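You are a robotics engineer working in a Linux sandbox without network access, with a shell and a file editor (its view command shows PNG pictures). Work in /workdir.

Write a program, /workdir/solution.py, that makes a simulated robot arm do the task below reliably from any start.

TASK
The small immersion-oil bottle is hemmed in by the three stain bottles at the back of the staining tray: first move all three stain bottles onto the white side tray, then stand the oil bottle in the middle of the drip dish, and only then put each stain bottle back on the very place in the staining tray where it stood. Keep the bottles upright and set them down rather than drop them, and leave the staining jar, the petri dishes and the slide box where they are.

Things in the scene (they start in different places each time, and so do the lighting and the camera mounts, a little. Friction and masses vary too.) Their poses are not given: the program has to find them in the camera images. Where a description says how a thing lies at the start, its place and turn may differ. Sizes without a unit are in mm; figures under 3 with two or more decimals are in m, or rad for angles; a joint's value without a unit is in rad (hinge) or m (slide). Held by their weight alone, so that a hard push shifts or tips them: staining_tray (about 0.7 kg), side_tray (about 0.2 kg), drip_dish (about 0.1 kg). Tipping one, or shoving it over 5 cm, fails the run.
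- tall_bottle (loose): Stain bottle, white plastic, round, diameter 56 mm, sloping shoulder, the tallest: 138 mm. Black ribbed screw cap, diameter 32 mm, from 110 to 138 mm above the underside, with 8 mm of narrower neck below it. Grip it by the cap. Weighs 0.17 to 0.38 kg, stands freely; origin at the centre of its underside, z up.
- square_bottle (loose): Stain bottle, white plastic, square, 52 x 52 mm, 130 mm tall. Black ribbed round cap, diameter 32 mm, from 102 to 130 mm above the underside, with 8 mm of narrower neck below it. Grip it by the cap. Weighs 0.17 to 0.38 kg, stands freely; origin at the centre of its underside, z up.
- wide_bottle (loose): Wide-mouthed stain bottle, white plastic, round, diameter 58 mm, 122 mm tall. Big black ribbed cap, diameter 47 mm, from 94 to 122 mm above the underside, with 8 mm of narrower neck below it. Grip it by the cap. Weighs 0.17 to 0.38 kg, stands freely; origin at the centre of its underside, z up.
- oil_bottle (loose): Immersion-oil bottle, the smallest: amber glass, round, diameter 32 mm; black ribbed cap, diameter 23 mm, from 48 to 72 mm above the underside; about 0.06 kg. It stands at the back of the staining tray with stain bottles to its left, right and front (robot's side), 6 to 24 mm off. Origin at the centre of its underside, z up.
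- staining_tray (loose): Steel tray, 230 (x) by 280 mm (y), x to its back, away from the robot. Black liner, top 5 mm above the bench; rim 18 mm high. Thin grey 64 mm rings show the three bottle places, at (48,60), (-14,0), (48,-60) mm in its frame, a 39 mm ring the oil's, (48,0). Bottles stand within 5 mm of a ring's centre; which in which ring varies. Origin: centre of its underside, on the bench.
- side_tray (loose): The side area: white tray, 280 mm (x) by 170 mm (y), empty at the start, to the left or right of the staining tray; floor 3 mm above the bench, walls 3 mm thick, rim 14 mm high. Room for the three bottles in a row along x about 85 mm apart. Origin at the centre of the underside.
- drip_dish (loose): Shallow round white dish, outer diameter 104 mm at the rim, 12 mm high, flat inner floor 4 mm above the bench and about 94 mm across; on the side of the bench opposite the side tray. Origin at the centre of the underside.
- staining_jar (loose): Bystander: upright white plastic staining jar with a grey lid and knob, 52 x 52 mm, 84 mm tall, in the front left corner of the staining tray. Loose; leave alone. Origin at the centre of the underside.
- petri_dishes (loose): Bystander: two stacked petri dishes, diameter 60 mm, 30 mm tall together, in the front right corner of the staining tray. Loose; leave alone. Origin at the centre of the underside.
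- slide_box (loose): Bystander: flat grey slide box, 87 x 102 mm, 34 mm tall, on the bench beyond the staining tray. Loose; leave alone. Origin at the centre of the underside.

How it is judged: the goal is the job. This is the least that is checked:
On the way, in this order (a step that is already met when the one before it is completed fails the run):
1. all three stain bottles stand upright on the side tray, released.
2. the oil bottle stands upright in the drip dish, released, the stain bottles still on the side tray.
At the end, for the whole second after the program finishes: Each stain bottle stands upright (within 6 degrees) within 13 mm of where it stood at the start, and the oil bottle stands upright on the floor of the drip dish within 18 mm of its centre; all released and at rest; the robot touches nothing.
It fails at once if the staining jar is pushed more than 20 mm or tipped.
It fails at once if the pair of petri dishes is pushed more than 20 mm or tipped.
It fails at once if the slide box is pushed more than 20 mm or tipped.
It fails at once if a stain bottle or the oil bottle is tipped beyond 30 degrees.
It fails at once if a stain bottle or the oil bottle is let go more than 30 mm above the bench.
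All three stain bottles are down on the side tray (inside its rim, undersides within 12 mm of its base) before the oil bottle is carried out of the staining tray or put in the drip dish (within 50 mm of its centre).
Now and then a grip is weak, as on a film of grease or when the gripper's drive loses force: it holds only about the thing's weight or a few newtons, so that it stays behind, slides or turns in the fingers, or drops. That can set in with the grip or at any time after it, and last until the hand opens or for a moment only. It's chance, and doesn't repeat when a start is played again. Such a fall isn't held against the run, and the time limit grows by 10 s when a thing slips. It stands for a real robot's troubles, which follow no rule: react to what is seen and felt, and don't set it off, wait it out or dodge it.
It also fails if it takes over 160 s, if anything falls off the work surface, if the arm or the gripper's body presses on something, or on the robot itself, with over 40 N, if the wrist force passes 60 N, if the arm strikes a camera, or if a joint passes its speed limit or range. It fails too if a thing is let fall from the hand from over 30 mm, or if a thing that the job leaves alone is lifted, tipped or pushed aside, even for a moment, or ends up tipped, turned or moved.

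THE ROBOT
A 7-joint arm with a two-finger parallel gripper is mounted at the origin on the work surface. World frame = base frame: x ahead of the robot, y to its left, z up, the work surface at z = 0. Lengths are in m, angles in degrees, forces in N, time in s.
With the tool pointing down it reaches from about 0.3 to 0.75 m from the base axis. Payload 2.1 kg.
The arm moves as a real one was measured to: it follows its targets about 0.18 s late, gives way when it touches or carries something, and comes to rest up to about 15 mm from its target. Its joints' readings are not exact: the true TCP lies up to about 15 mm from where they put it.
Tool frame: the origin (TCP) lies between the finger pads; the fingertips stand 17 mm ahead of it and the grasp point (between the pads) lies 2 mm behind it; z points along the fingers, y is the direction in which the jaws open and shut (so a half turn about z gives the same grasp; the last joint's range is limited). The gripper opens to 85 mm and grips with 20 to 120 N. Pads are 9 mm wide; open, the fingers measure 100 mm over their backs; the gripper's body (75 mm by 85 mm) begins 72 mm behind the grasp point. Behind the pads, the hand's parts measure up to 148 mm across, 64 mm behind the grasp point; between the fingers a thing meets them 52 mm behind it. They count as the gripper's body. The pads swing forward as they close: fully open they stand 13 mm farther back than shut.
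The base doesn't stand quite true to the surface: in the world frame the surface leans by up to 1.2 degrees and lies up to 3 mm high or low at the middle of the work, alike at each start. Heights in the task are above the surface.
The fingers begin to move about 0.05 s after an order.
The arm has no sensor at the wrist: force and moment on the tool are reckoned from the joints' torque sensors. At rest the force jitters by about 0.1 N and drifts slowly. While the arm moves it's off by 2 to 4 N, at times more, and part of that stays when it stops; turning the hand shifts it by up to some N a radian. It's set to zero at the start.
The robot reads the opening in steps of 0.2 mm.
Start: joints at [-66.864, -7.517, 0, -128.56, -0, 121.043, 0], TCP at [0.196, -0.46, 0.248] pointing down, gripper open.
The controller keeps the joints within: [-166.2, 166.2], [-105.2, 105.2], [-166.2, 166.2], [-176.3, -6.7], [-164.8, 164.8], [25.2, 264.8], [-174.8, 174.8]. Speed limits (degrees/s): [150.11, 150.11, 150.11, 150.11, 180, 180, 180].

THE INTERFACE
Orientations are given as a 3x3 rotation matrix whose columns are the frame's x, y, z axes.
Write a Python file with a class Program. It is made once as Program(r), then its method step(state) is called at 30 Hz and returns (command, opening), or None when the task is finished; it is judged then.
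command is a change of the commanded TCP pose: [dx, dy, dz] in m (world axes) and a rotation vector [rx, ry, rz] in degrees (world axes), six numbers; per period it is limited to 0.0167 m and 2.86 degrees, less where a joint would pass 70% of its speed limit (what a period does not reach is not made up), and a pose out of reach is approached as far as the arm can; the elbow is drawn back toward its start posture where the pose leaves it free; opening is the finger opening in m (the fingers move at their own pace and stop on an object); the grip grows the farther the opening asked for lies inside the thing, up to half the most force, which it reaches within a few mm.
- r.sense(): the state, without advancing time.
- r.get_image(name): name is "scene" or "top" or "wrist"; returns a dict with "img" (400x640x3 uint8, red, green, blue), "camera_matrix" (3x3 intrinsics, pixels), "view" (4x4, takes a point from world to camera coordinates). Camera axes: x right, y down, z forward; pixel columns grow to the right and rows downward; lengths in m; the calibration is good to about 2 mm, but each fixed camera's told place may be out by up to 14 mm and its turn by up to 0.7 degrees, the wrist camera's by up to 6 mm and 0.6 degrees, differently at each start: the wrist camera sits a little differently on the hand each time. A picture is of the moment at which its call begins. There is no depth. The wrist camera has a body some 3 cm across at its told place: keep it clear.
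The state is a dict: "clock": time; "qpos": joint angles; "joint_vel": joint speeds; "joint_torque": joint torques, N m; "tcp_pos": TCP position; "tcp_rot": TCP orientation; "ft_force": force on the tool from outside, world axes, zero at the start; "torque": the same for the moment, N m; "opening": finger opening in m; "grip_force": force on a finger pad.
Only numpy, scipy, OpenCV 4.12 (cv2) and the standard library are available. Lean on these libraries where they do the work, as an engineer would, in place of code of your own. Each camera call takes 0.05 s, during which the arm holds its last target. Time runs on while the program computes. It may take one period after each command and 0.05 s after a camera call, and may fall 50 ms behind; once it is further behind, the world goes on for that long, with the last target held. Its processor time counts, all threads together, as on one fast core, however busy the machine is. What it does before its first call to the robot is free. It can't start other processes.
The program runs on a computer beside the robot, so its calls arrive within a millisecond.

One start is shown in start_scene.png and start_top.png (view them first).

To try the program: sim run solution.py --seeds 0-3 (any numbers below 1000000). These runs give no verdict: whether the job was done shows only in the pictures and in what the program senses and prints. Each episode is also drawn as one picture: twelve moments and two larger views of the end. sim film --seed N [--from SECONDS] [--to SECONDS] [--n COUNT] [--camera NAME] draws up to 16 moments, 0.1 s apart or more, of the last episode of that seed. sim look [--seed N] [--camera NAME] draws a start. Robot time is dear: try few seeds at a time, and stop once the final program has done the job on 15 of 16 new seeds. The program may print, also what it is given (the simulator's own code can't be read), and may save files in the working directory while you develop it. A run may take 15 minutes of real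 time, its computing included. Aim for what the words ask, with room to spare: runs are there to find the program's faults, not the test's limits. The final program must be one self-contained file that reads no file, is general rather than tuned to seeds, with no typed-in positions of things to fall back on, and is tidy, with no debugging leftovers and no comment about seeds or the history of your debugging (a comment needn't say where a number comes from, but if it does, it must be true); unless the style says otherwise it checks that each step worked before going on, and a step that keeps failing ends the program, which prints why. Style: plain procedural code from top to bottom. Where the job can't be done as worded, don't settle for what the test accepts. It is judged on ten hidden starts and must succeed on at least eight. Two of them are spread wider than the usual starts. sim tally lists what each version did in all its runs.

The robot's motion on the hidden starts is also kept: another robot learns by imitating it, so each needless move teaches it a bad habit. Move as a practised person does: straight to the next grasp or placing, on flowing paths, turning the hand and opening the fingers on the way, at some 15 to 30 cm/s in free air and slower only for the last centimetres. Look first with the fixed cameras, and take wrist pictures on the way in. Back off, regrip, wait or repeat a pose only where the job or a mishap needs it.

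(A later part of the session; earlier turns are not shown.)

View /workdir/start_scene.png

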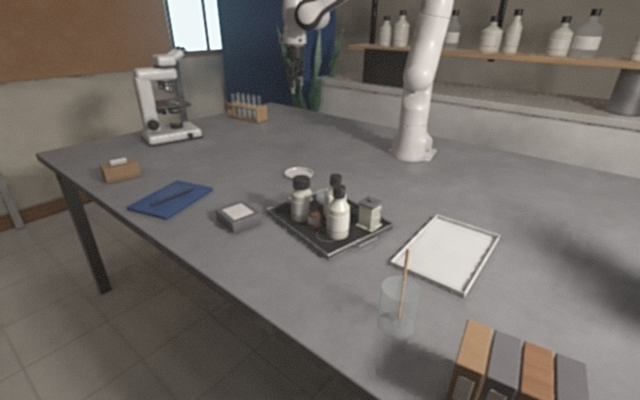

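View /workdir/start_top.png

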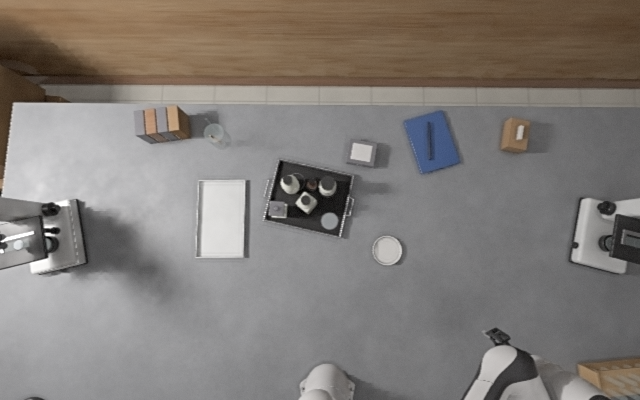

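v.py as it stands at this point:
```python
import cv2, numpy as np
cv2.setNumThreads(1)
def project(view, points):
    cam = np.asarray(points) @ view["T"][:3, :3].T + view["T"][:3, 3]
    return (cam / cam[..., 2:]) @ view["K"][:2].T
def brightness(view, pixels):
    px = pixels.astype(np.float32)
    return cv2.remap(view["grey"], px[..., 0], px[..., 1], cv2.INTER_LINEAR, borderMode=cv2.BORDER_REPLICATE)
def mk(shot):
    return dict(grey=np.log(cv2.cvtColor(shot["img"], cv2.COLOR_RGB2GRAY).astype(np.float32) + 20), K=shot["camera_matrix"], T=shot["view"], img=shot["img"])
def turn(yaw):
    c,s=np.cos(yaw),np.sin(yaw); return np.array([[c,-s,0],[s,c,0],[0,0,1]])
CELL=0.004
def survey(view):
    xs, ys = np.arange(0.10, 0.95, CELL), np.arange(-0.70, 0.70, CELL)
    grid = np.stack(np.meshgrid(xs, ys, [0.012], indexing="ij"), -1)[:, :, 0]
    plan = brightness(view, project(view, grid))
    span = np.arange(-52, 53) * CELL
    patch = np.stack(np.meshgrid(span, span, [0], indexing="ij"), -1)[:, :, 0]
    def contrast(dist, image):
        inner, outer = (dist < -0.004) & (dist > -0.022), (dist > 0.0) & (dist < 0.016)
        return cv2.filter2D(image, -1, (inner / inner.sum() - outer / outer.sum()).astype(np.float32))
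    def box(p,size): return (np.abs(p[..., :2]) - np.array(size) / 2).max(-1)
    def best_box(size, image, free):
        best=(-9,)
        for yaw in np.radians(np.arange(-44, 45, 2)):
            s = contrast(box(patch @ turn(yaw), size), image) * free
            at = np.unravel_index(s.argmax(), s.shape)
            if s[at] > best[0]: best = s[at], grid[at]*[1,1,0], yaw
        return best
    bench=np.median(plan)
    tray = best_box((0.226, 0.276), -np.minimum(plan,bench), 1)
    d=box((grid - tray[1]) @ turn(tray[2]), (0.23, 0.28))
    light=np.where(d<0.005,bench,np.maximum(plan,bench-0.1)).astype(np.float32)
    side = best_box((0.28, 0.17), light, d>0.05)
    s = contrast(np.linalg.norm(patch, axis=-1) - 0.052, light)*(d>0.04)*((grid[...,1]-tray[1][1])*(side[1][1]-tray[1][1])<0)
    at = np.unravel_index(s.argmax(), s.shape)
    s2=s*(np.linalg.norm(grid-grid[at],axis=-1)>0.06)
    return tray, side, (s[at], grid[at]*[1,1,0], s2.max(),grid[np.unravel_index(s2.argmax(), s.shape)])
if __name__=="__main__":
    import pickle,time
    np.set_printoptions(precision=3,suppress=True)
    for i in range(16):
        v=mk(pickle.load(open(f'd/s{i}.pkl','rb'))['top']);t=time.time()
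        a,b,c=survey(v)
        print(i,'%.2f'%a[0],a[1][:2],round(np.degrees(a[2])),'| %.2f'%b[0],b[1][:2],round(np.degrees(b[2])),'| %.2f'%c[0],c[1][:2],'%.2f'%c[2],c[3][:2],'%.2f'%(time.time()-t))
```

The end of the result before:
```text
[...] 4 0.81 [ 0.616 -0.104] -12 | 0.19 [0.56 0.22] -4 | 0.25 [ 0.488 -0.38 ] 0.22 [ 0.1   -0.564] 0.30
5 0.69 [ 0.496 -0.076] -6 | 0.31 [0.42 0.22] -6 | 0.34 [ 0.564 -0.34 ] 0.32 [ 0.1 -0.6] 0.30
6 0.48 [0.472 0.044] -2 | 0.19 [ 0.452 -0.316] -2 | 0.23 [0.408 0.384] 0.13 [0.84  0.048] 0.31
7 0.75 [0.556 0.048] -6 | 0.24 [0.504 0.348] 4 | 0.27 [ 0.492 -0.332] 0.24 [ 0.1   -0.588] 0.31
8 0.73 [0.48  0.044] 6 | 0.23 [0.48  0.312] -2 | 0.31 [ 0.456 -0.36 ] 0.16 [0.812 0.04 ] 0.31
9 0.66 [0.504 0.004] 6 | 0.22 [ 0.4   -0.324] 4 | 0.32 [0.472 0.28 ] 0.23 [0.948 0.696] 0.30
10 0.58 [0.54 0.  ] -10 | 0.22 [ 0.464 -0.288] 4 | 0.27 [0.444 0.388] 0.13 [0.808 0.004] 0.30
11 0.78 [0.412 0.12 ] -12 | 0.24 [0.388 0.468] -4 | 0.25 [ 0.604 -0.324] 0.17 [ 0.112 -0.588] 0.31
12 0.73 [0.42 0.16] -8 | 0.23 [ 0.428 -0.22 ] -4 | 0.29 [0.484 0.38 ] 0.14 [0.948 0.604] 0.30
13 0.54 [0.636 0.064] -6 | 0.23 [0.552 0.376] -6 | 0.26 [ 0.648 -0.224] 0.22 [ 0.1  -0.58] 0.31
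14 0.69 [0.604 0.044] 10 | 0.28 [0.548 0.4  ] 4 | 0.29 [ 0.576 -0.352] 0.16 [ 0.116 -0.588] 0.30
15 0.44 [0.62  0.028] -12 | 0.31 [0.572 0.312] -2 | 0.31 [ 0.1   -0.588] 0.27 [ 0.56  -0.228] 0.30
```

```bash
cd /workdir; python3 - <<'E'
s=open('v.py').read()
s=s.replace("def contrast(dist, image):\n        inner, outer = (dist < -0.004) & (dist > -0.022), (dist > 0.0) & (dist < 0.016)","def contrast(dist, image, part=True):\n        inner, outer = (dist < -0.004) & (dist > -0.022)&part, (dist > 0.0) & (dist < 0.016)&part")
s=s.replace("s = contrast(np.linalg.norm(patch, axis=-1) - 0.052, light)*","sec=(np.arctan2(patch[...,1],patch[...,0])//(np.pi/4))%8\n    s = np.sort([contrast(np.linalg.norm(patch, axis=-1) - 0.052, light,sec==k) for k in range(8)],0)[:3].mean(0)*(grid[...,0]>0.2)*")
open('v.py','w').write(s)
E
python3 v.py | cut -d'|' -f3
cat > p1.py <<'E'
import pickle
from scipy.spatial.transform import Rotation as Ro
class Program:
    def __init__(s,r):
        s.r=r; s.g=s.run(); s.log=[]; s.pics=[]
    def step(s,st):
        s.st=st
        o=next(s.g,None)
        s.log.append((st,s.p.copy(),s.R.copy()))
        if o is None: pickle.dump((s.log,s.pics),open('d/probe.pkl','wb'))
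        return o
    def pic(s):
        st=s.r.sense(); s.pics.append((s.r.get_image('wrist'),st))
    def go(s,p,R,T,op,hold=0,pics=()):
        p0=s.p.copy(); rv=Ro.from_matrix(R@s.R.T).as_rotvec(); n=int(T*30); l=0
        for i in range(1,n+1):
            u=i/n; u=u**3*(10-15*u+6*u*u)
            d=(p-p0)*(u-l); w=rv*(u-l); l=u
            s.p=s.p+d; s.R=Ro.from_rotvec(w).as_matrix()@s.R
            if i in pics: s.pic()
            yield np.r_[d,np.degrees(w)],op
        for i in range(int(hold*30)): yield np.zeros(6),op
    def run(s):
        s.p=s.st['tcp_pos'].copy(); s.R=s.st['tcp_rot'].copy()
        tray,side,dish=survey(mk(s.r.get_image('top'))); s.pic()
        print(tray,side,dish)
        R=np.diag([1.,-1,-1]); Z=np.array([0,0,1.])
        P=lambda x,y,z: tray[1]+turn(tray[2])@[x,y,z]
        yield from s.go(P(.048,-.06,.24),R,2.5,.085,1,(55,)); s.pic()
        yield from s.go(P(.048,-.06,.18),R,0.7,.085,1); s.pic()
        yield from s.go(P(.048,-.055,.18),R,0.3,.085,.7)
        yield from s.go(P(.053,-.055,.18),R,0.3,.06,.7); s.pic()
        yield from s.go(P(.048,.06,.19),R,1,.032,1); s.pic()
        yield from s.go(side[1]+Z*.2,R,2,.0,.5); s.pic()
        yield from s.go(side[1]+Z*.12,R,2.5,.085,.5); s.pic()
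        yield from s.go(side[1]+Z*.22,R,1,.085,.5)
        yield from s.go(dish[1]+Z*.2,R,3,.085,1); s.pic()
E
(sed '/^if __name__/,$d' v.py; cat p1.py) > probe.py; sim run probe.py --seeds 0
python3 - <<'E'
import pickle,cv2,numpy as np
log,pics=pickle.load(open('d/probe.pkl','rb'))
ims=[p['img'][...,::-1] for p,_ in pics]
cv2.imwrite('a.png',np.vstack([np.hstack(ims[i:i+3]) for i in range(0,9,3)]))
from scipy.spatial.transform import Rotation as Ro
np.set_printoptions(precision=1,suppress=True,linewidth=200)
for st,p,R in log[::5]: print('%.2f'%st['clock'],p*1000,(st['tcp_pos']-p)*1000,Ro.from_matrix(st['tcp_rot']@R.T).as_rotvec(degrees=True),st['ft_force'],'%.1f'%(st['opening']*1000))
E
python3 -c "import matplotlib"
```

View /workdir/a.png

```text
 0.21 [0.6   0.288] 0.05 [0.948 0.6  ] 0.38
 0.27 [0.564 0.44 ] 0.03 [0.94  0.616] 0.36
 0.25 [0.568 0.336] 0.10 [0.948 0.6  ] 0.35
 0.12 [ 0.536 -0.416] 0.01 [ 0.864 -0.536] 0.34
 0.22 [ 0.484 -0.38 ] 0.01 [ 0.404 -0.224] 0.34
 0.30 [ 0.564 -0.34 ] 0.09 [ 0.792 -0.096] 0.34
 0.17 [0.408 0.38 ] 0.06 [0.832 0.048] 0.35
 0.24 [ 0.492 -0.336] 0.01 [ 0.472 -0.16 ] 0.35
 0.28 [ 0.456 -0.36 ] 0.06 [0.816 0.04 ] 0.34
 0.26 [0.472 0.276] 0.15 [0.948 0.6  ] 0.35
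 0.22 [0.444 0.384] 0.05 [0.924 0.696] 0.35
 0.20 [ 0.604 -0.328] 0.04 [ 0.768 -0.088] 0.34
 0.21 [0.484 0.376] 0.10 [0.948 0.604] 0.35
 0.23 [ 0.648 -0.224] 0.06 [ 0.84  -0.116] 0.34
 0.26 [ 0.576 -0.352] 0.02 [0.812 0.04 ] 0.34
 0.24 [ 0.56  -0.232] 0.10 [ 0.82  -0.056] 0.34
seed 0: ran (22.31 s, 0.31 s of it while the program computed)
  peaks (forces smoothed over 0.04 s; joint_speed as a share of its limit): {'wrist_N': 1.34, 'joint_speed': 0.26}
  printed:
    (np.float32(0.7723203), array([ 0.584, -0.124,  0.   ]), np.float64(-0.20943951023931956)) (np.float32(0.2243174), array([ 0.536, -0.42 ,  0.   ]), np.float64(0.0)) (np.float32(0.21068816), array([0.6  , 0.288, 0.   ]), np.float32(0.0503591), array([0.948, 0.6  , 0.012]))
seed 0 drawn, picture: /workdir/pics/film_18_0.png
1 run
0.00 [ 196.6 -460.1  249.3] [-0. -0.  0.] [-0. -0. -0.] [0. 0. 0.] 85.4
0.57 [ 198.5 -458.9  249.2] [-1.9 -1.2  0. ] [-0.  -0.  -0.3] [ 0.  -0.2 -0.2] 85.0
0.74 [ 207.2 -453.4  249. ] [-10.   -6.5   0.2] [-0.   0.  -1.6] [-0.2 -0.1 -0.4] 85.0
0.91 [ 225.6 -441.8  248.6] [-22.  -15.3   0.6] [-0.   0.1 -3.7] [-0.7 -0.5 -0. ] 85.0
1.07 [ 254.7 -423.3  248. ] [-33.7 -25.6   1.3] [-0.1  0.2 -6.1] [-1.3 -0.4 -0.3] 85.0
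1.24 [ 293.6 -398.6  247.1] [-44.  -34.8   1.8] [-0.2  0.4 -8.5] [-1.6 -0.4 -0.6] 85.0
1.41 [ 340.3 -369.   246.1] [-53.1 -40.3   2.5] [ -0.4   0.6 -10.2] [-2.1  1.3 -1.4] 85.0
1.57 [ 391.7 -336.4  245. ] [-62.4 -39.8   3.3] [ -0.7   0.8 -11.3] [-3.7  0.1 -0.3] 85.0
1.74 [ 444.2 -303.1  243.8] [-70.  -35.1   4.2] [ -1.2   0.7 -11.7] [-2.5  0.6 -1.4] 85.0
1.91 [ 494.2 -271.5  242.7] [-70.2 -30.2   5.6] [ -1.2   0.1 -11.6] [-4.2 -0.4 -1.4] 85.0
2.08 [ 538.1 -243.6  241.8] [-63.2 -23.8   5.8] [ -0.6  -0.8 -10.8] [-6.  -0.7 -1.4] 85.0
2.29 [ 573.3 -221.3  241. ] [-40.8 -10.1   3.9] [-0.3 -1.3 -7.4] [-6.5  0.6 -0.5] 85.0
2.46 [ 598.1 -205.6  240.4] [-37.   -8.8   1.8] [-0.1 -1.1 -6.8] [-6.5 -1.4 -1.3] 85.0
2.62 [ 612.4 -196.5  240.1] [-27.6  -4.6   1.7] [ 0.  -1.1 -5.2] [-5.9 -2.2 -1. ] 85.0
2.79 [ 617.9 -193.   240. ] [-15.    3.6   1.3] [ 0.3 -1.  -3.3] [-6.7 -1.6 -1. ] 85.0
2.96 [ 618.5 -192.7  240. ] [-6.4  8.   0.5] [ 0.4 -0.9 -2.1] [-6.2 -2.1 -0.5] 85.0
3.12 [ 618.5 -192.7  240. ] [-4.   6.4  0.2] [ 0.3 -0.8 -1.7] [-5.7 -2.1 -1.4] 85.0
3.29 [ 618.5 -192.7  240. ] [-3.9  4.2  0.5] [ 0.  -0.8 -1.6] [-6.3 -2.4 -0.7] 85.0
3.46 [ 618.5 -192.7  240. ] [-3.8  3.2  0.5] [-0.2 -0.7 -1.5] [-6.7 -2.2 -0.4] 85.0
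3.62 [ 618.5 -192.7  240. ] [-3.8  2.6  0.3] [-0.5 -0.6 -1.4] [-6.8 -2.3 -0.8] 85.0
3.79 [ 618.5 -192.7  240. ] [-3.9  1.8  0.1] [-0.7 -0.5 -1.4] [-6.8 -2.3 -1. ] 85.0
3.96 [ 618.5 -192.7  239.9] [-4.  1. -0.] [-0.9 -0.5 -1.3] [-7.  -2.4 -0.8] 85.0
4.17 [ 618.5 -192.7  231.3] [-4.1  0.3  8.4] [-1.1 -0.4 -1.3] [-7.1 -1.7 -0.8] 85.0
4.34 [ 618.5 -192.7  207.3] [-4.6 -0.1 29.5] [-1.2 -0.1 -1.2] [-7.6 -2.1 -0.8] 85.0
4.51 [ 618.5 -192.7  185.5] [-2.9 -0.4 36.4] [-1.   0.3 -1.2] [-7.  -3.   0.5] 85.0
4.67 [ 618.5 -192.7  180. ] [-0.9 -0.6 16.2] [-0.8  0.5 -1.2] [-8.  -1.9 -1.3] 85.0
4.84 [ 618.5 -192.7  180. ] [-0.3 -0.9  0.7] [-0.7  0.7 -1.2] [-7.5 -2.4 -1.3] 85.0
5.01 [ 618.5 -192.7  180. ] [ 0.2 -1.1 -0.3] [-0.8  0.7 -1.1] [-7.8 -2.5 -1.2] 85.0
5.17 [ 618.5 -192.7  180. ] [ 0.5 -0.9 -0.5] [-0.8  0.7 -1.1] [-8.1 -2.7 -0.9] 85.0
5.34 [ 618.5 -192.7  180. ] [ 0.5 -0.9 -0.6] [-0.8  0.7 -1.1] [-7.9 -2.7 -0.8] 85.0
5.51 [ 618.5 -192.7  180. ] [ 0.5 -1.  -0.8] [-0.8  0.7 -1.1] [-7.9 -2.7 -0.8] 85.0
5.67 [ 618.5 -192.7  180. ] [ 0.5 -1.  -0.9] [-0.8  0.7 -1.1] [-7.7 -2.7 -0.8] 85.0
5.89 [ 619.1 -189.7  180. ] [-0.1 -3.9 -1.1] [-0.8  0.7 -1.1] [-8.  -2.8 -0.9] 85.0
6.06 [ 619.5 -187.8  180. ] [-0.  -4.3 -1.2] [-0.7  0.7 -1.1] [-7.8 -2.6 -1. ] 85.0
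6.22 [ 619.5 -187.8  180. ] [ 0.9 -1.2 -1.2] [-0.7  0.7 -0.9] [-7.4 -2.6 -1.7] 85.0
6.39 [ 619.5 -187.8  180. ] [ 1.1 -0.6 -1.3] [-0.7  0.7 -0.9] [-7.2 -2.6 -1.5] 85.0
6.56 [ 619.5 -187.8  180. ] [ 1.  -1.1 -1.4] [-0.7  0.7 -1. ] [-7.4 -2.6 -1.5] 85.0
6.72 [ 619.5 -187.8  180. ] [ 0.9 -1.3 -1.5] [-0.8  0.7 -1.1] [-7.1 -2.2 -1.3] 85.0
6.89 [ 622.5 -188.4  180. ] [-2.  -0.6 -1.5] [-0.8  0.7 -1.1] [-7.3 -2.2 -1.3] 74.1
7.06 [ 624.4 -188.8  180. ] [-3.8 -0.  -1.5] [-0.8  0.7 -1.1] [-7.5 -2.  -1.4] 60.0
7.22 [ 624.4 -188.8  180. ] [-3.7  0.1 -1.6] [-0.8  0.7 -1.1] [-7.6 -1.9 -1.3] 60.0
7.39 [ 624.4 -188.8  180. ] [-3.7  0.1 -1.6] [-0.8  0.7 -1.1] [-7.5 -2.  -1.3] 60.0
7.56 [ 624.4 -188.8  180. ] [-3.7  0.1 -1.6] [-0.8  0.7 -1.2] [-7.3 -2.1 -1.4] 60.0
7.72 [ 624.4 -188.8  180. ] [-3.7  0.1 -1.7] [-0.8  0.7 -1.2] [-7.4 -2.  -1.4] 60.0
7.94 [ 625.1 -184.8  180.4] [-4.4 -3.9 -2.1] [-0.8  0.7 -1.2] [-7.2 -1.8 -1.6] 49.0
8.11 [ 628.4 -165.   182.1] [ -7.  -21.4  -3.8] [-0.8  0.7 -1. ] [-6.9 -2.3 -1.3] 32.0
8.28 [ 633.9 -132.1  185. ] [ -8.6 -41.1  -6.2] [-0.6  0.6  0. ] [-7.9 -3.5 -0.2] 32.0
8.44 [639.4 -99.1 187.9] [ -6.3 -45.4  -6.6] [-0.6  0.3  0.9] [-8.2 -3.6 -0.2] 32.0
8.61 [642.8 -79.3 189.6] [ -1.5 -28.2  -4.9] [-0.4 -0.1  1.2] [-7.2 -2.9 -1.2] 32.0
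8.78 [643.4 -75.3 190. ] [ 2.3 -5.6 -3. ] [-0.3 -0.3  1.3] [-6.4 -1.6 -0.9] 32.0
8.94 [643.4 -75.3 190. ] [ 3.3  1.6 -2.4] [-0.3 -0.3  1.2] [-7.1 -1.9 -0.6] 32.0
9.11 [643.4 -75.3 190. ] [ 3.1  0.3 -2.4] [-0.4 -0.3  1.1] [-7.8 -2.9 -0.7] 32.0
9.28 [643.4 -75.3 190. ] [ 3.  -0.7 -2.5] [-0.4 -0.3  1. ] [-7.7 -2.5 -0. ] 32.0
9.44 [643.4 -75.3 190. ] [ 2.9 -1.3 -2.5] [-0.4 -0.3  0.9] [-7.8 -2.5 -0.2] 32.0
9.61 [643.4 -75.3 190. ] [ 2.8 -1.8 -2.5] [-0.5 -0.3  0.9] [-7.5 -2.9 -0.5] 32.0
9.78 [643.4 -75.3 190. ] [ 2.8 -2.1 -2.5] [-0.5 -0.3  0.9] [-7.7 -3.2 -0.3] 32.0
9.99 [642.9 -77.  190.1] [ 3.3 -0.5 -2.6] [-0.6 -0.3  0.9] [-7.6 -3.2 -0.2] 21.2
10.16 [639.6 -87.5 190.4] [ 6.4  8.8 -2.9] [-0.7 -0.3  0.8] [-7.1 -2.3  0.1] 0.2
10.32 [ 632.3 -111.   191. ] [12.9 24.9 -3.4] [-0.9 -0.3  0.2] [-7.  -2.3  0.2] 0.0
10.49 [ 620.9 -147.6  192.1] [21.6 42.7 -3.1] [-1.3 -0.3 -0.7] [-6.8 -0.4 -1. ] 0.0
10.66 [ 606.2 -194.8  193.5] [27.7 54.7 -3.1] [-1.5 -0.2 -1.1] [-5.5 -2.2 -0.3] 0.0
10.82 [ 589.7 -247.6  195. ] [29.6 59.1 -3. ] [-1.6 -0.1 -1.4] [-7.3 -2.   0.4] 0.0
10.99 [ 573.2 -300.5  196.5] [26.9 57.9 -3.2] [-1.7 -0.  -1.6] [-6.  -1.6 -1.7] 0.0
11.16 [ 558.5 -347.7  197.9] [18.1 53.1 -4. ] [-1.6  0.1 -1.7] [-8.  -2.2 -2.5] 0.0
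11.32 [ 547.1 -384.3  199. ] [ 7.5 44.6 -0.7] [-1.6  0.1 -1.7] [-8.7 -3.1 -2. ] 0.0
11.49 [ 539.8 -407.8  199.6] [ 0.3 31.7  2.7] [-1.5  0.  -1.7] [-7.9 -2.4 -1.5] 0.0
11.66 [ 536.5 -418.2  199.9] [-4.4 17.2  2.8] [-1.4  0.1 -1.6] [-7.5 -2.5 -0.1] 0.0
11.82 [ 536. -420.  200.] [-6.6  5.8  1.6] [-1.4  0.2 -1.4] [-6.4 -2.6 -0.7] 0.0
11.99 [ 536. -420.  200.] [-6.1  2.3  1. ] [-1.4  0.3 -1.3] [-5.7 -2.3 -1.2] 0.0
12.16 [ 536. -420.  200.] [-4.7  3.1  1.3] [-1.4  0.2 -1.2] [-5.9 -2.1 -1.2] 0.0
12.32 [ 536. -420.  200.] [-3.9  3.8  1.6] [-1.3  0.2 -1.1] [-6.4 -1.9 -1.2] 0.0
12.54 [ 536.  -420.   199.8] [-3.8  3.9  1.8] [-1.2  0.1 -1.2] [-6.4 -2.1 -1.2] 11.0
12.71 [ 536.  -420.   198.5] [-3.6  4.1  3. ] [-1.1  0.  -1.2] [-6.2 -1.9 -1.1] 35.9
12.88 [ 536.  -420.   195.4] [-3.5  4.5  5.5] [-1.   0.  -1.2] [-6.2 -1.9 -0.7] 60.8
13.04 [ 536.  -420.   190.3] [-3.6  5.   8.5] [-0.8  0.1 -1.1] [-5.8 -2.4 -0.3] 84.5
13.21 [ 536.  -420.   183.2] [-4.1  5.6 11.6] [-0.5  0.3 -1.1] [-6.1 -2.5 -0.3] 85.0
13.38 [ 536.  -420.   174.6] [-4.3  6.  14.3] [-0.3  0.5 -1.1] [-7.3 -2.7 -0.3] 85.0
13.54 [ 536. -420.  165.] [-3.   5.2 16.3] [-0.2  0.5 -1.1] [-8.3 -1.6 -0.2] 85.0
13.71 [ 536. -420.  155.] [-1.5  4.1 17.2] [-0.2  0.5 -1.1] [-7.4 -3.1 -0.6] 85.0
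13.88 [ 536.  -420.   145.4] [-0.   3.  17.1] [-0.1  0.5 -1.1] [-7.3 -1.7  0.2] 85.0
14.04 [ 536.  -420.   136.8] [ 0.8  2.5 15.8] [-0.1  0.5 -1.1] [-7.9 -1.3 -0.2] 85.0
14.21 [ 536.  -420.   129.7] [ 1.   2.4 13.7] [-0.1  0.5 -1.1] [-7.8 -1.8 -0. ] 85.0
14.38 [ 536.  -420.   124.6] [ 1.2  2.4 11.4] [-0.   0.5 -1.1] [-7.9 -2.1 -0. ] 85.0
14.54 [ 536.  -420.   121.5] [1.3 2.5 9. ] [-0.   0.5 -1.1] [-8.  -2.8 -0.2] 85.0
14.71 [ 536.  -420.   120.2] [1.4 2.6 6.9] [ 0.   0.4 -1.1] [-7.7 -2.7 -0.9] 85.0
14.88 [ 536. -420.  120.] [1.5 2.7 5.5] [ 0.1  0.4 -1.1] [-7.4 -2.9 -0.7] 85.0
15.04 [ 536. -420.  120.] [1.7 2.7 5.3] [ 0.1  0.3 -1.1] [-7.6 -2.8 -0.8] 85.0
15.21 [ 536. -420.  120.] [1.8 2.8 5.3] [ 0.1  0.3 -1.1] [-7.7 -3.  -0.7] 85.0
15.38 [ 536. -420.  120.] [1.8 2.9 5.3] [ 0.2  0.3 -1.1] [-7.6 -3.  -0.7] 85.0
15.59 [ 536.  -420.   123.5] [1.9 3.  1.7] [ 0.2  0.3 -1.1] [-7.8 -3.1 -0.5] 85.0
15.76 [ 536. -420.  141.] [  2.    3.1 -15.6] [ 0.2  0.2 -1.1] [-7.2 -2.9 -0.9] 85.0
15.93 [ 536. -420.  170.] [  3.3   2.3 -38.4] [-0.  -0.1 -1.1] [-7.7 -1.5 -2.6] 85.0
16.09 [ 536. -420.  199.] [  3.7   2.6 -43.9] [-0.1 -0.4 -1.1] [-7.5 -1.2 -1.7] 85.0
16.26 [ 536.  -420.   216.5] [  3.5   3.4 -27.4] [-0.2 -0.7 -1.1] [-7.8 -2.4  0.6] 85.0
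16.43 [ 536. -420.  220.] [ 2.6  4.3 -5.6] [-0.2 -0.9 -1.1] [-8.1 -2.2 -0.3] 85.0
16.59 [ 536. -420.  220.] [2.2 4.7 1.7] [-0.1 -0.9 -1.1] [-6.3 -2.3 -1.1] 85.0
16.76 [ 536. -420.  220.] [1.8 5.1 1.5] [-0.  -0.8 -1.1] [-6.9 -1.6 -1.4] 85.0
16.93 [ 536. -420.  220.] [1.7 5.2 1.4] [-0.  -0.8 -1.1] [-6.6 -1.9 -1.5] 85.0
17.09 [ 536.1 -418.9  220. ] [1.7 4.1 1.5] [-0.  -0.8 -1.1] [-6.7 -2.  -1.3] 85.0
17.26 [ 536.7 -411.8  219.8] [ 1.4 -2.5  1.7] [ 0.  -0.8 -1. ] [-6.8 -2.2 -1.5] 85.0
17.43 [ 538.3 -394.9  219.3] [  2.2 -16.4   2.1] [ 0.1 -0.9 -0.7] [-7.2 -3.4 -1.4] 85.0
17.59 [ 540.9 -365.9  218.5] [  4.  -35.4   1.2] [ 0.5 -0.9  0. ] [-8.3 -4.3 -2.9] 85.0
17.76 [ 544.6 -324.5  217.3] [  4.4 -52.4  -0.2] [ 1.2 -0.4  0.4] [-8.9 -2.8 -1. ] 85.0
17.93 [ 549.4 -271.4  215.8] [  6.7 -66.2   0.9] [ 1.5 -0.3  0.6] [-6.9 -3.7 -0.6] 85.0
18.09 [ 555.1 -208.7  214. ] [  8.4 -76.    2.3] [ 1.6 -0.2  0.8] [-7.4 -3.5  0.6] 85.0
18.26 [ 561.4 -139.1  212.1] [  8.4 -81.7   3.2] [1.7 0.  1. ] [-8.2 -4.2 -0.4] 85.0
18.43 [568. -66. 210.] [  6.7 -83.2   3.5] [1.8 0.2 1.1] [-7.9 -3.6  0.4] 85.0
18.59 [574.6   7.1 207.9] [  3.4 -81.    3.6] [1.7 0.4 1.2] [-7.3 -2.9 -0.3] 85.0
18.76 [580.9  76.7 206. ] [ -0.9 -76.1   3.9] [1.6 0.5 1.3] [-7.4 -2.4 -0.8] 85.0
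18.93 [586.6 139.4 204.2] [ -9.3 -69.7   5.9] [1.2 0.4 1.3] [-5.8 -3.4 -0.2] 85.0
19.09 [591.4 192.5 202.7] [-17.1 -61.4   6.4] [0.9 0.1 1.3] [-6.7 -3.  -0.6] 85.0
19.26 [595.1 233.9 201.5] [-17.  -49.8   6.1] [ 0.9 -0.4  1.2] [-7.2 -1.8 -0.7] 85.0
19.43 [597.7 262.9 200.7] [-15.  -36.1   4.2] [ 1.1 -0.6  1.1] [-7.3 -2.3 -1.1] 85.0
19.59 [599.3 279.8 200.2] [-13.3 -21.    2.5] [ 1.3 -0.4  1. ] [-6.2 -0.5 -0.2] 85.0
19.76 [599.9 286.9 200. ] [-11.   -8.5   1.5] [ 1.3 -0.2  0.9] [-7.  -1.6  0.2] 85.0
19.93 [600. 288. 200.] [-8.2 -1.4  0.9] [ 1.2 -0.1  0.8] [-7.1 -2.1  0.3] 85.0
20.09 [600. 288. 200.] [-5.8 -0.7  0.7] [ 1.  -0.2  0.7] [-7.1 -1.4  0.2] 85.0
20.26 [600. 288. 200.] [-4.3 -2.1  0.9] [ 0.7 -0.4  0.6] [-7.2 -1.7 -0.1] 85.0
20.43 [600. 288. 200.] [-3.5 -3.   0.8] [ 0.4 -0.5  0.6] [-7.1 -2.5 -0.4] 85.0
20.59 [600. 288. 200.] [-3.  -3.5  0.6] [ 0.1 -0.6  0.6] [-6.4 -2.3 -0.3] 85.0
20.76 [600. 288. 200.] [-2.6 -4.1  0.4] [-0.1 -0.7  0.5] [-6.4 -2.2 -0.1] 85.0
20.93 [600. 288. 200.] [-2.1 -4.8  0.2] [-0.3 -0.8  0.5] [-7.  -2.1 -0.6] 85.0
Traceback (most recent call last):
  File "<string>", line 1, in <module>
    import matplotlib
ModuleNotFoundError: No module named 'matplotlib'
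```

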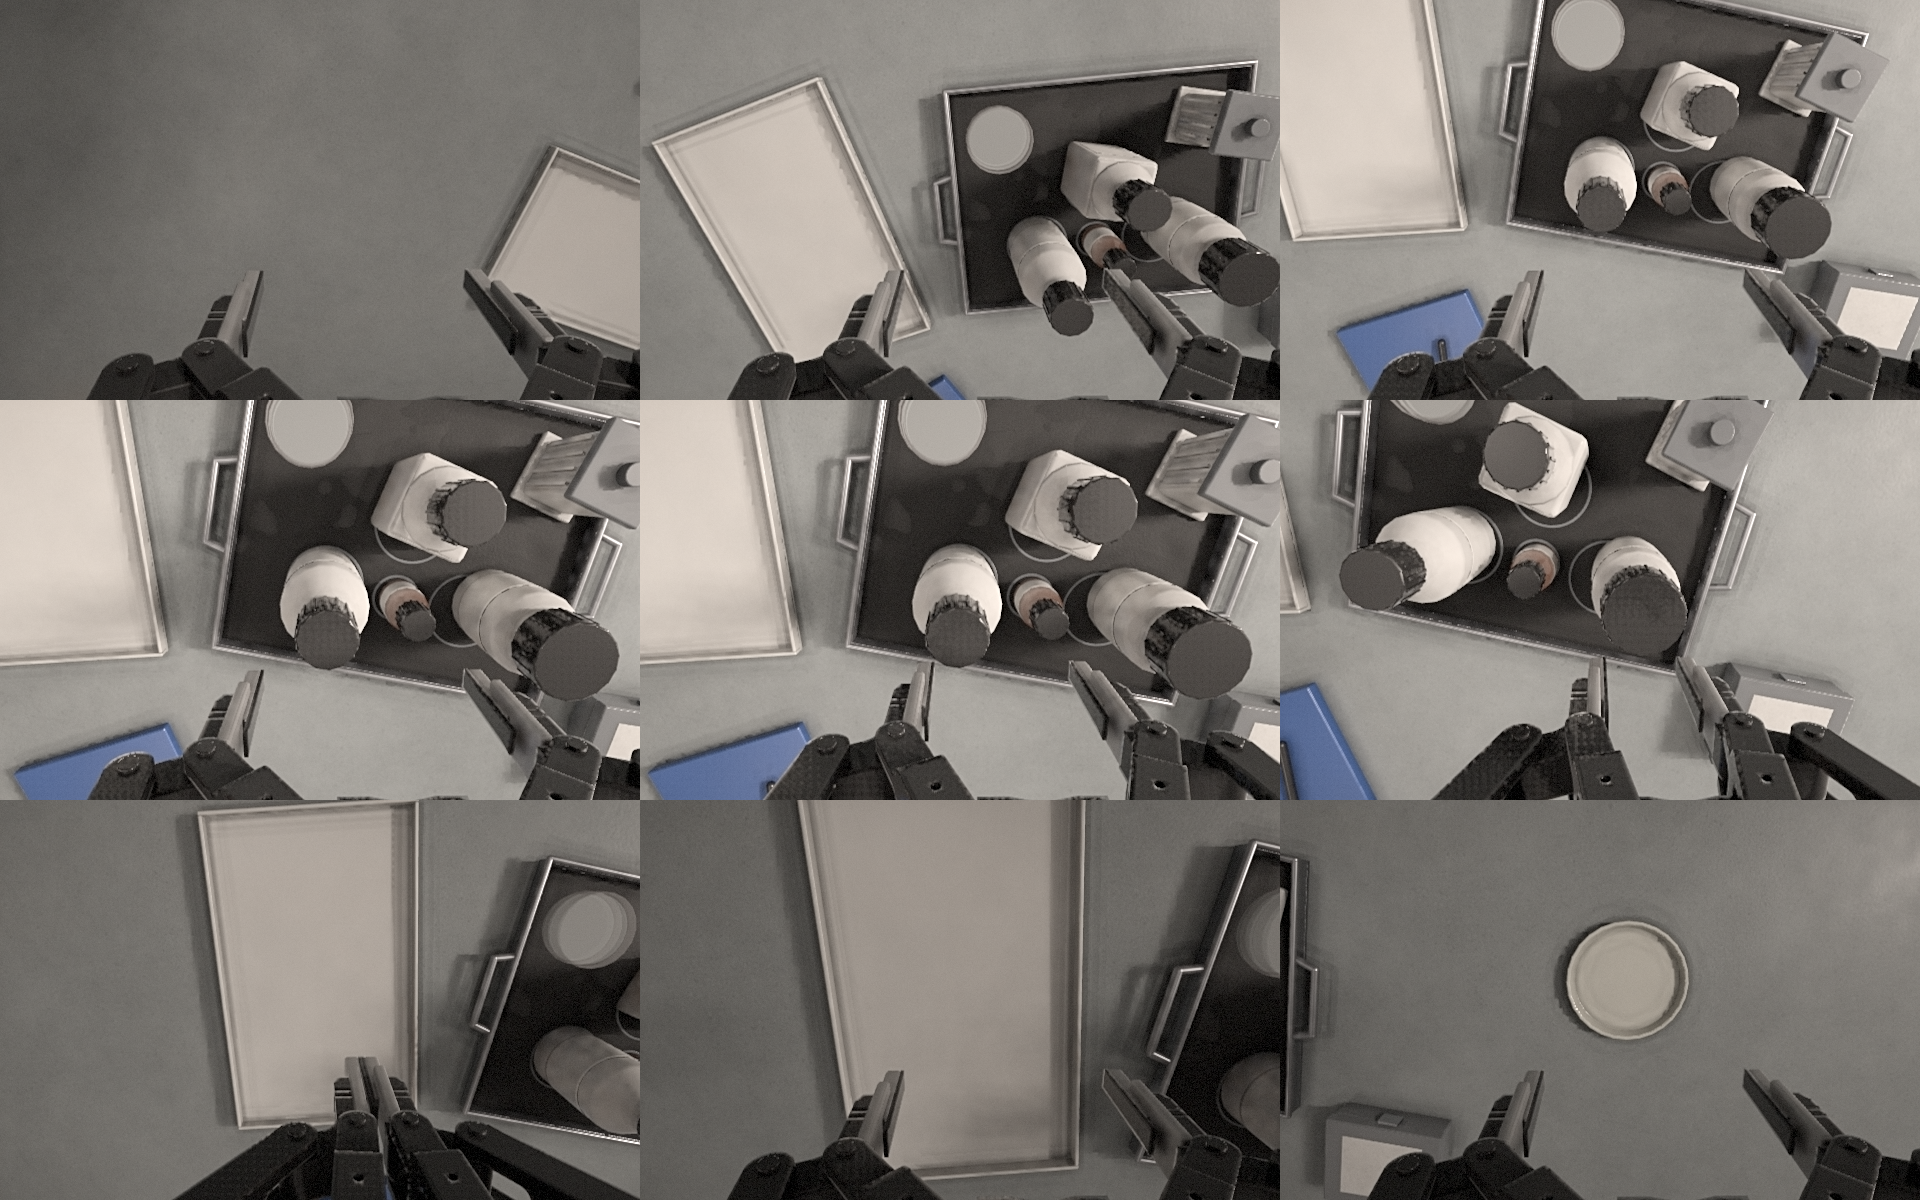

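```bash
cd /workdir; cat > t1.py <<'E'
from v import *
import pickle
from scipy.optimize import least_squares
np.set_printoptions(precision=1,suppress=True,linewidth=200)
d=pickle.load(open('d/s0.pkl','rb'));st=d['st']
T=np.eye(4);T[:3,:3]=st['tcp_rot'];T[:3,3]=st['tcp_pos']
v=mk(d['wrist']);v['T']=v['T']@T
px=np.array([[263.3,271],[264,286.7],[247.3,356.7],[247,330],[465.3,270],[463.3,286],[511.7,354.3],[517.3,331.7]])-.33
def pts(q): return np.array([[x,s*42.6,z] for s in(1,-1) for x,z in((-q[3],4),(q[3],4),(q[4],q[6]),(q[5],q[6]))])/1000-q[:3]/1000
r=least_squares(lambda q:(project(v,pts(q))-px).ravel(),[0,0,0,4,4,-4,-34.]);print(r.x,r.fun)
D=[pickle.load(open(f'd/s{i}.pkl','rb'))['wrist']['img'] for i in range(16)]
out=[]
for x0 in(215,445):
    g0=cv2.cvtColor(D[0],cv2.COLOR_RGB2GRAY)[260:365,x0:x0+85]; g0=cv2.cvtColor(D[8],cv2.COLOR_RGB2GRAY)[255:360,x0-8:x0+77];acc=0
    for im in D:
        g=cv2.cvtColor(im,cv2.COLOR_RGB2GRAY)[225:395,x0-35:x0+115]
        G=cv2.resize(g,None,fx=8,fy=8,interpolation=cv2.INTER_CUBIC).astype(np.float32);G0=cv2.resize(g0,None,fx=8,fy=8,interpolation=cv2.INTER_CUBIC).astype(np.float32)
        hp=lambda a:a-cv2.GaussianBlur(a,(0,0),20)
        x,y=cv2.minMaxLoc(cv2.matchTemplate(hp(G),hp(G0)[:560],cv2.TM_CCOEFF_NORMED)[:500])[3]
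        acc=acc+G[y:y+840,x:x+680]/16
    out.append(acc)
cv2.imwrite('b.png',np.clip(np.hstack(out)*1.6,0,255).astype(np.uint8))
E
python3 t1.py
```

View /workdir/b.png

```text
[ -3.2   2.6   3.6   3.7   3.5  -5.7 -41.3] [ 1.2 -0.5  1.2 -0.4 -0.3 -1.2 -1.4  0.8  0.3  0.5  0.6  0.4  0.5  1.3 -1.2 -0.9]
```

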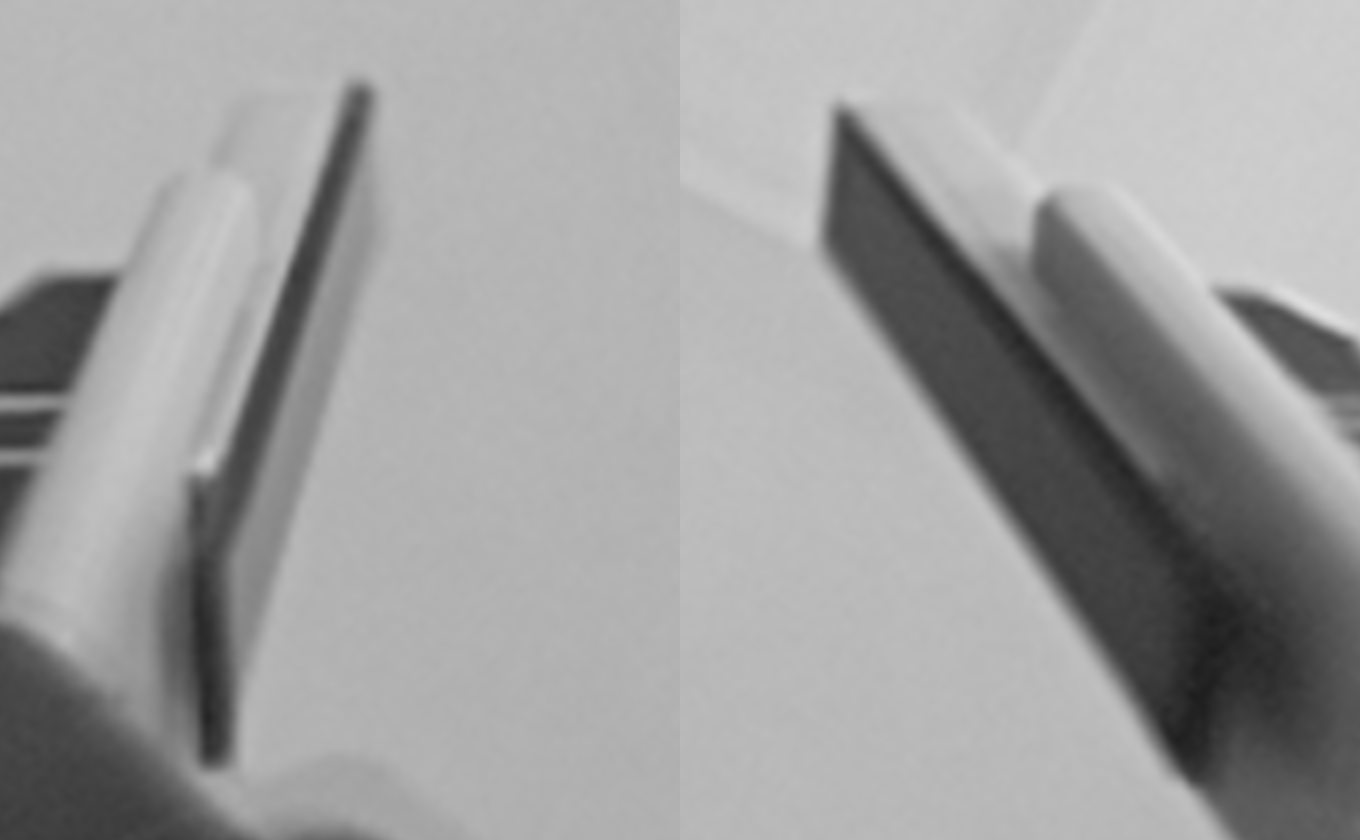

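```bash
cd /workdir; cat > w.py <<'E'
from v import *
from scipy.optimize import least_squares
from scipy import ndimage
def calibrate(view):
    """view in tool frame"""
    Z,M=3,26
    grey=np.minimum(view["grey"],np.median(view["grey"][240:340,280:440])+0.1)
    scores,tips=[],[]
    for side,shade in((1,0.35),(-1,0.9)):
        y=side*0.0426
        tip=np.array([0,y,0.004]); tips.append(tip)
        corner=project(view,tip)-[22 if side>0 else 14,20]
        tpl=np.zeros((52*Z,38*Z),np.uint8)
        for a,b,val in(((-0.0045,y),(0.0045,y),shade),((-0.0045,y),(-0.0045,y+side*0.0012),1)):
            quad=project(view,[(*a,0.004),(*b,0.004),(*b,-0.034),(*a,-0.034)])
            cv2.fillConvexPoly(tpl,np.int32((quad-corner)*Z*16),int(255*val),cv2.LINE_AA,4)
        tpl=cv2.GaussianBlur(-tpl.astype(np.float32),(0,0),0.6*Z)
        px=np.stack(np.meshgrid(np.arange((38+2*M)*Z),np.arange((52+2*M)*Z)),-1)/Z-M+corner
        grad=lambda a:np.dstack([cv2.Sobel(a,-1,1,0),cv2.Sobel(a,-1,0,1)])
        scores.append(cv2.matchTemplate(grad(cv2.GaussianBlur(brightness(view,px),(0,0),0.5*Z)),grad(tpl),cv2.TM_CCORR_NORMED))
    near=np.ones((7*Z,21*Z),np.uint8)
    seen,q=[],[]
    for i in(0,1):
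        at=cv2.minMaxLoc(scores[i]+cv2.dilate(scores[1-i],near))[3]
        q.append(scores[i][at[1],at[0]]);seen.append(project(view,tips[i])+np.array(at)/Z-M)
    r=least_squares(lambda d:(project(view,tips+d)-seen).ravel(),np.zeros(3))
    return r.x,q,np.array(seen),r.fun

def plan_view(view,centre,half,cell):
    span=np.arange(-round(half/cell),round(half/cell)+1)*cell
    grid=centre+np.stack(np.meshgrid(span,span,[0],indexing="ij"),-1)[:,:,0]
    return grid,brightness(view,project(view,grid))
def cap_scores(view,guess,radius,reach):
    cell=0.001
    n=round(radius*1.15/cell)+2
    grid,plan=plan_view(view,guess,reach+n*cell,cell)
    plan=cv2.GaussianBlur(plan,(0,0),0.7)
    g=cv2.Sobel(plan,-1,0,1)+1j*cv2.Sobel(plan,-1,1,0)
    edge=g*g/(np.abs(g)**2+0.3**2)
    field=np.dstack([edge.real,edge.imag,np.abs(edge)]).astype(np.float32)
    i,j=np.mgrid[-n:n+1,-n:n+1];r=np.hypot(i,j);a=np.arctan2(j,i)
    sc=[];sizes=radius*np.arange(0.88,1.13,0.04)
    for size in sizes/cell:
        ring=np.maximum(1-np.abs(r-size),0);ring/=ring.sum();inner=r<size-2.5
        sc.append(cv2.matchTemplate(field,np.dstack([ring*np.cos(2*a),ring*np.sin(2*a),inner/-inner.sum()]).astype(np.float32),cv2.TM_CCORR))
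    return grid[n:-n,n:-n],np.max(sc,0),sizes[np.argmax(sc,0)]
def find_cap(view,guess,radius,reach):
    grid,score,size=cap_scores(view,guess,radius,reach)
    at=np.unravel_index(score.argmax(),score.shape)
    c,size=grid[at],size[at]
    a=np.linspace(0,2*np.pi,96,endpoint=False);rays=np.stack([np.cos(a),np.sin(a),0*a],-1)
    steps=size+np.arange(-0.003,0.003,0.0001)
    prof=brightness(view,project(view,c+rays[:,None]*steps[:,None]))
    level=np.exp(np.median(prof[:,0]))
    slope=np.abs(ndimage.gaussian_filter1d(np.exp(prof)/level,3,axis=1,order=1,mode="nearest"))
    peak=(slope>=ndimage.maximum_filter1d(slope,19,axis=1))&(slope>0.01)
    ok=peak.any(1);r=steps[peak.argmax(1)][ok]
    A=np.c_[rays[ok,:2],np.ones(ok.sum())];w=np.ones(len(r))
    for _ in range(8):
        x=np.linalg.lstsq(A*w[:,None],r*w,rcond=None)[0];res=A@x-r;w=1/np.sqrt(1+(res/0.0003)**2)
    eye=np.linalg.inv(view["T"])[:3,3]
    top=eye+(c+[x[0],x[1],0]-eye)*radius/x[2]
    return top,score[at],(np.abs(res)<0.0006).sum()/96,project(view,c+rays[ok]*r[:,None]),level
if __name__=="__main__":
    import pickle,time
    np.set_printoptions(precision=2,suppress=True,linewidth=200)
    X=[];out=[]
    for i in range(16):
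        d=pickle.load(open(f'd/s{i}.pkl','rb'));st=d['st']
        T=np.eye(4);T[:3,:3]=st['tcp_rot'];T[:3,3]=st['tcp_pos']
        v=mk(d['wrist']);v['T']=v['T']@T;t=time.time()
        x,q,seen,f=calibrate(v);print(i,x*1000,np.array(q),f,'%.3f'%(time.time()-t));X.append(x)
    print(np.mean(X,0)*1000,np.std(X,0)*1000)
    log,pics=pickle.load(open('d/probe.pkl','rb'));ims=[]
    for k in range(1,6):
        p,st=pics[k];v=mk(p);S=np.eye(4);S[:3,3]=st['tcp_rot']@X[0];v['T']=v['T']@S
        im=cv2.resize(p['img'][...,::-1],None,fx=2,fy=2)
        for l,r in(((.048,-.06,.143),.016),((-.014,0,.135),.016),((.048,.06,.127),.0235),((.048,0,.077),.0115)):
            t=time.time();top,s,inl,px,lev=find_cap(v,np.array([.584,-.124,0])+turn(-.21)@l,r,.025)
            print(k,r,top*1000,'%.2f %.2f %.0f %.3f'%(s,inl,lev,time.time()-t))
            for u in px: cv2.circle(im,tuple(np.int32(u*2+1)),1,(0,0,255),-1)
        ims.append(im[:700,440:1280] if k<5 else im[:700,60:900])
    cv2.imwrite('a.png',np.vstack([np.hstack(ims[:2]),np.hstack([ims[2],ims[4]])]))
E
python3 w.py
```

View /workdir/a.png

```text
0 [ 4.48 -2.55 -3.14] [0.72 0.63] [-0.    0.17  0.   -0.17] 0.017
1 [ 2.7   3.68 -3.82] [0.86 0.6 ] [-0.    0.17  0.   -0.17] 0.012
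2 [ 5.67 -1.59 -1.65] [0.85 0.56] [-0.    1.34  0.   -1.34] 0.011
3 [ 0.34 -0.68 -4.91] [0.91 0.66] [-0.    0.33  0.   -0.33] 0.012
4 [-0.24 -0.61  1.94] [0.93 0.61] [ 0.   -0.17 -0.    0.17] 0.011
5 [-3.49 -2.03 -0.21] [0.9  0.61] [-0.   0.5  0.  -0.5] 0.012
6 [ 1.1  -2.42 -6.58] [0.84 0.66] [ 0.   -0.17 -0.    0.17] 0.012
7 [ 0.81  1.19 -4.75] [0.94 0.63] [-0.    0.17  0.   -0.17] 0.012
8 [ 2.36  1.56 -4.61] [0.91 0.62] [-0.    1.67  0.   -1.67] 0.012
9 [ 0.59 -3.2  -3.81] [0.81 0.66] [-0.    0.33  0.   -0.33] 0.011
10 [ 4.58  3.51 -0.09] [0.94 0.57] [-0.  1.  0. -1.] 0.012
11 [ 5.97 -2.73 -0.5 ] [0.86 0.62] [-0.    1.34  0.   -1.34] 0.012
12 [-1.42  0.1  -6.7 ] [0.86 0.65] [-0.   0.5  0.  -0.5] 0.012
13 [ 0.61 -3.91 -4.99] [0.78 0.67] [-0.    0.33  0.   -0.33] 0.012
14 [ 3.45 -2.01 -3.14] [0.78 0.66] [-0.  0.  0. -0.] 0.011
15 [-0.48  5.22 -6.97] [0.75 0.65] [-0.    1.17  0.   -1.17] 0.012
[ 1.69 -0.4  -3.37] [2.56 2.64 2.54]
1 0.016 [ 620.54 -210.52  133.32] 0.67 0.78 83 0.011
1 0.016 [ 560.46 -134.95  118.92] 0.63 0.83 91 0.010
1 0.0235 [644.12 -68.67 113.38] 0.49 0.56 78 0.012
1 0.0115 [ 602.11 -144.02  135.03] 0.25 0.28 76 0.008
2 0.016 [ 615.18 -210.9   137.94] 0.52 0.69 98 0.009
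2 0.016 [ 554.59 -136.2   121.2 ] 0.50 0.69 112 0.009
2 0.0235 [639.42 -70.42 117.3 ] 0.70 0.76 95 0.012
2 0.0115 [ 638.06 -145.33   53.95] 0.39 0.71 89 0.008
3 0.016 [ 613.89 -209.19  141.65] 0.42 0.62 96 0.009
3 0.016 [ 553.39 -134.09  123.77] 0.59 0.71 117 0.010
3 0.0235 [638.37 -68.39 119.58] 0.63 0.79 95 0.012
3 0.0115 [ 636.26 -143.55   60.33] 0.46 0.77 91 0.008
4 0.016 [ 616.47 -209.73  136.62] 0.41 0.69 93 0.010
4 0.016 [ 553.42 -134.27  123.82] 0.54 0.75 115 0.009
4 0.0235 [638.04 -68.89 120.44] 0.65 0.77 96 0.012
4 0.0115 [ 635.05 -144.5    63.52] 0.51 0.75 89 0.008
5 0.016 [ 615.01 -212.7   142.39] 0.64 0.78 97 0.009
5 0.016 [ 554.01 -139.38  130.16] 0.68 0.75 115 0.009
5 0.0235 [633.97 -73.67 133.1 ] 0.34 0.61 90 0.012
5 0.0115 [ 634.57 -150.17   68.59] 0.54 0.71 87 0.008
```

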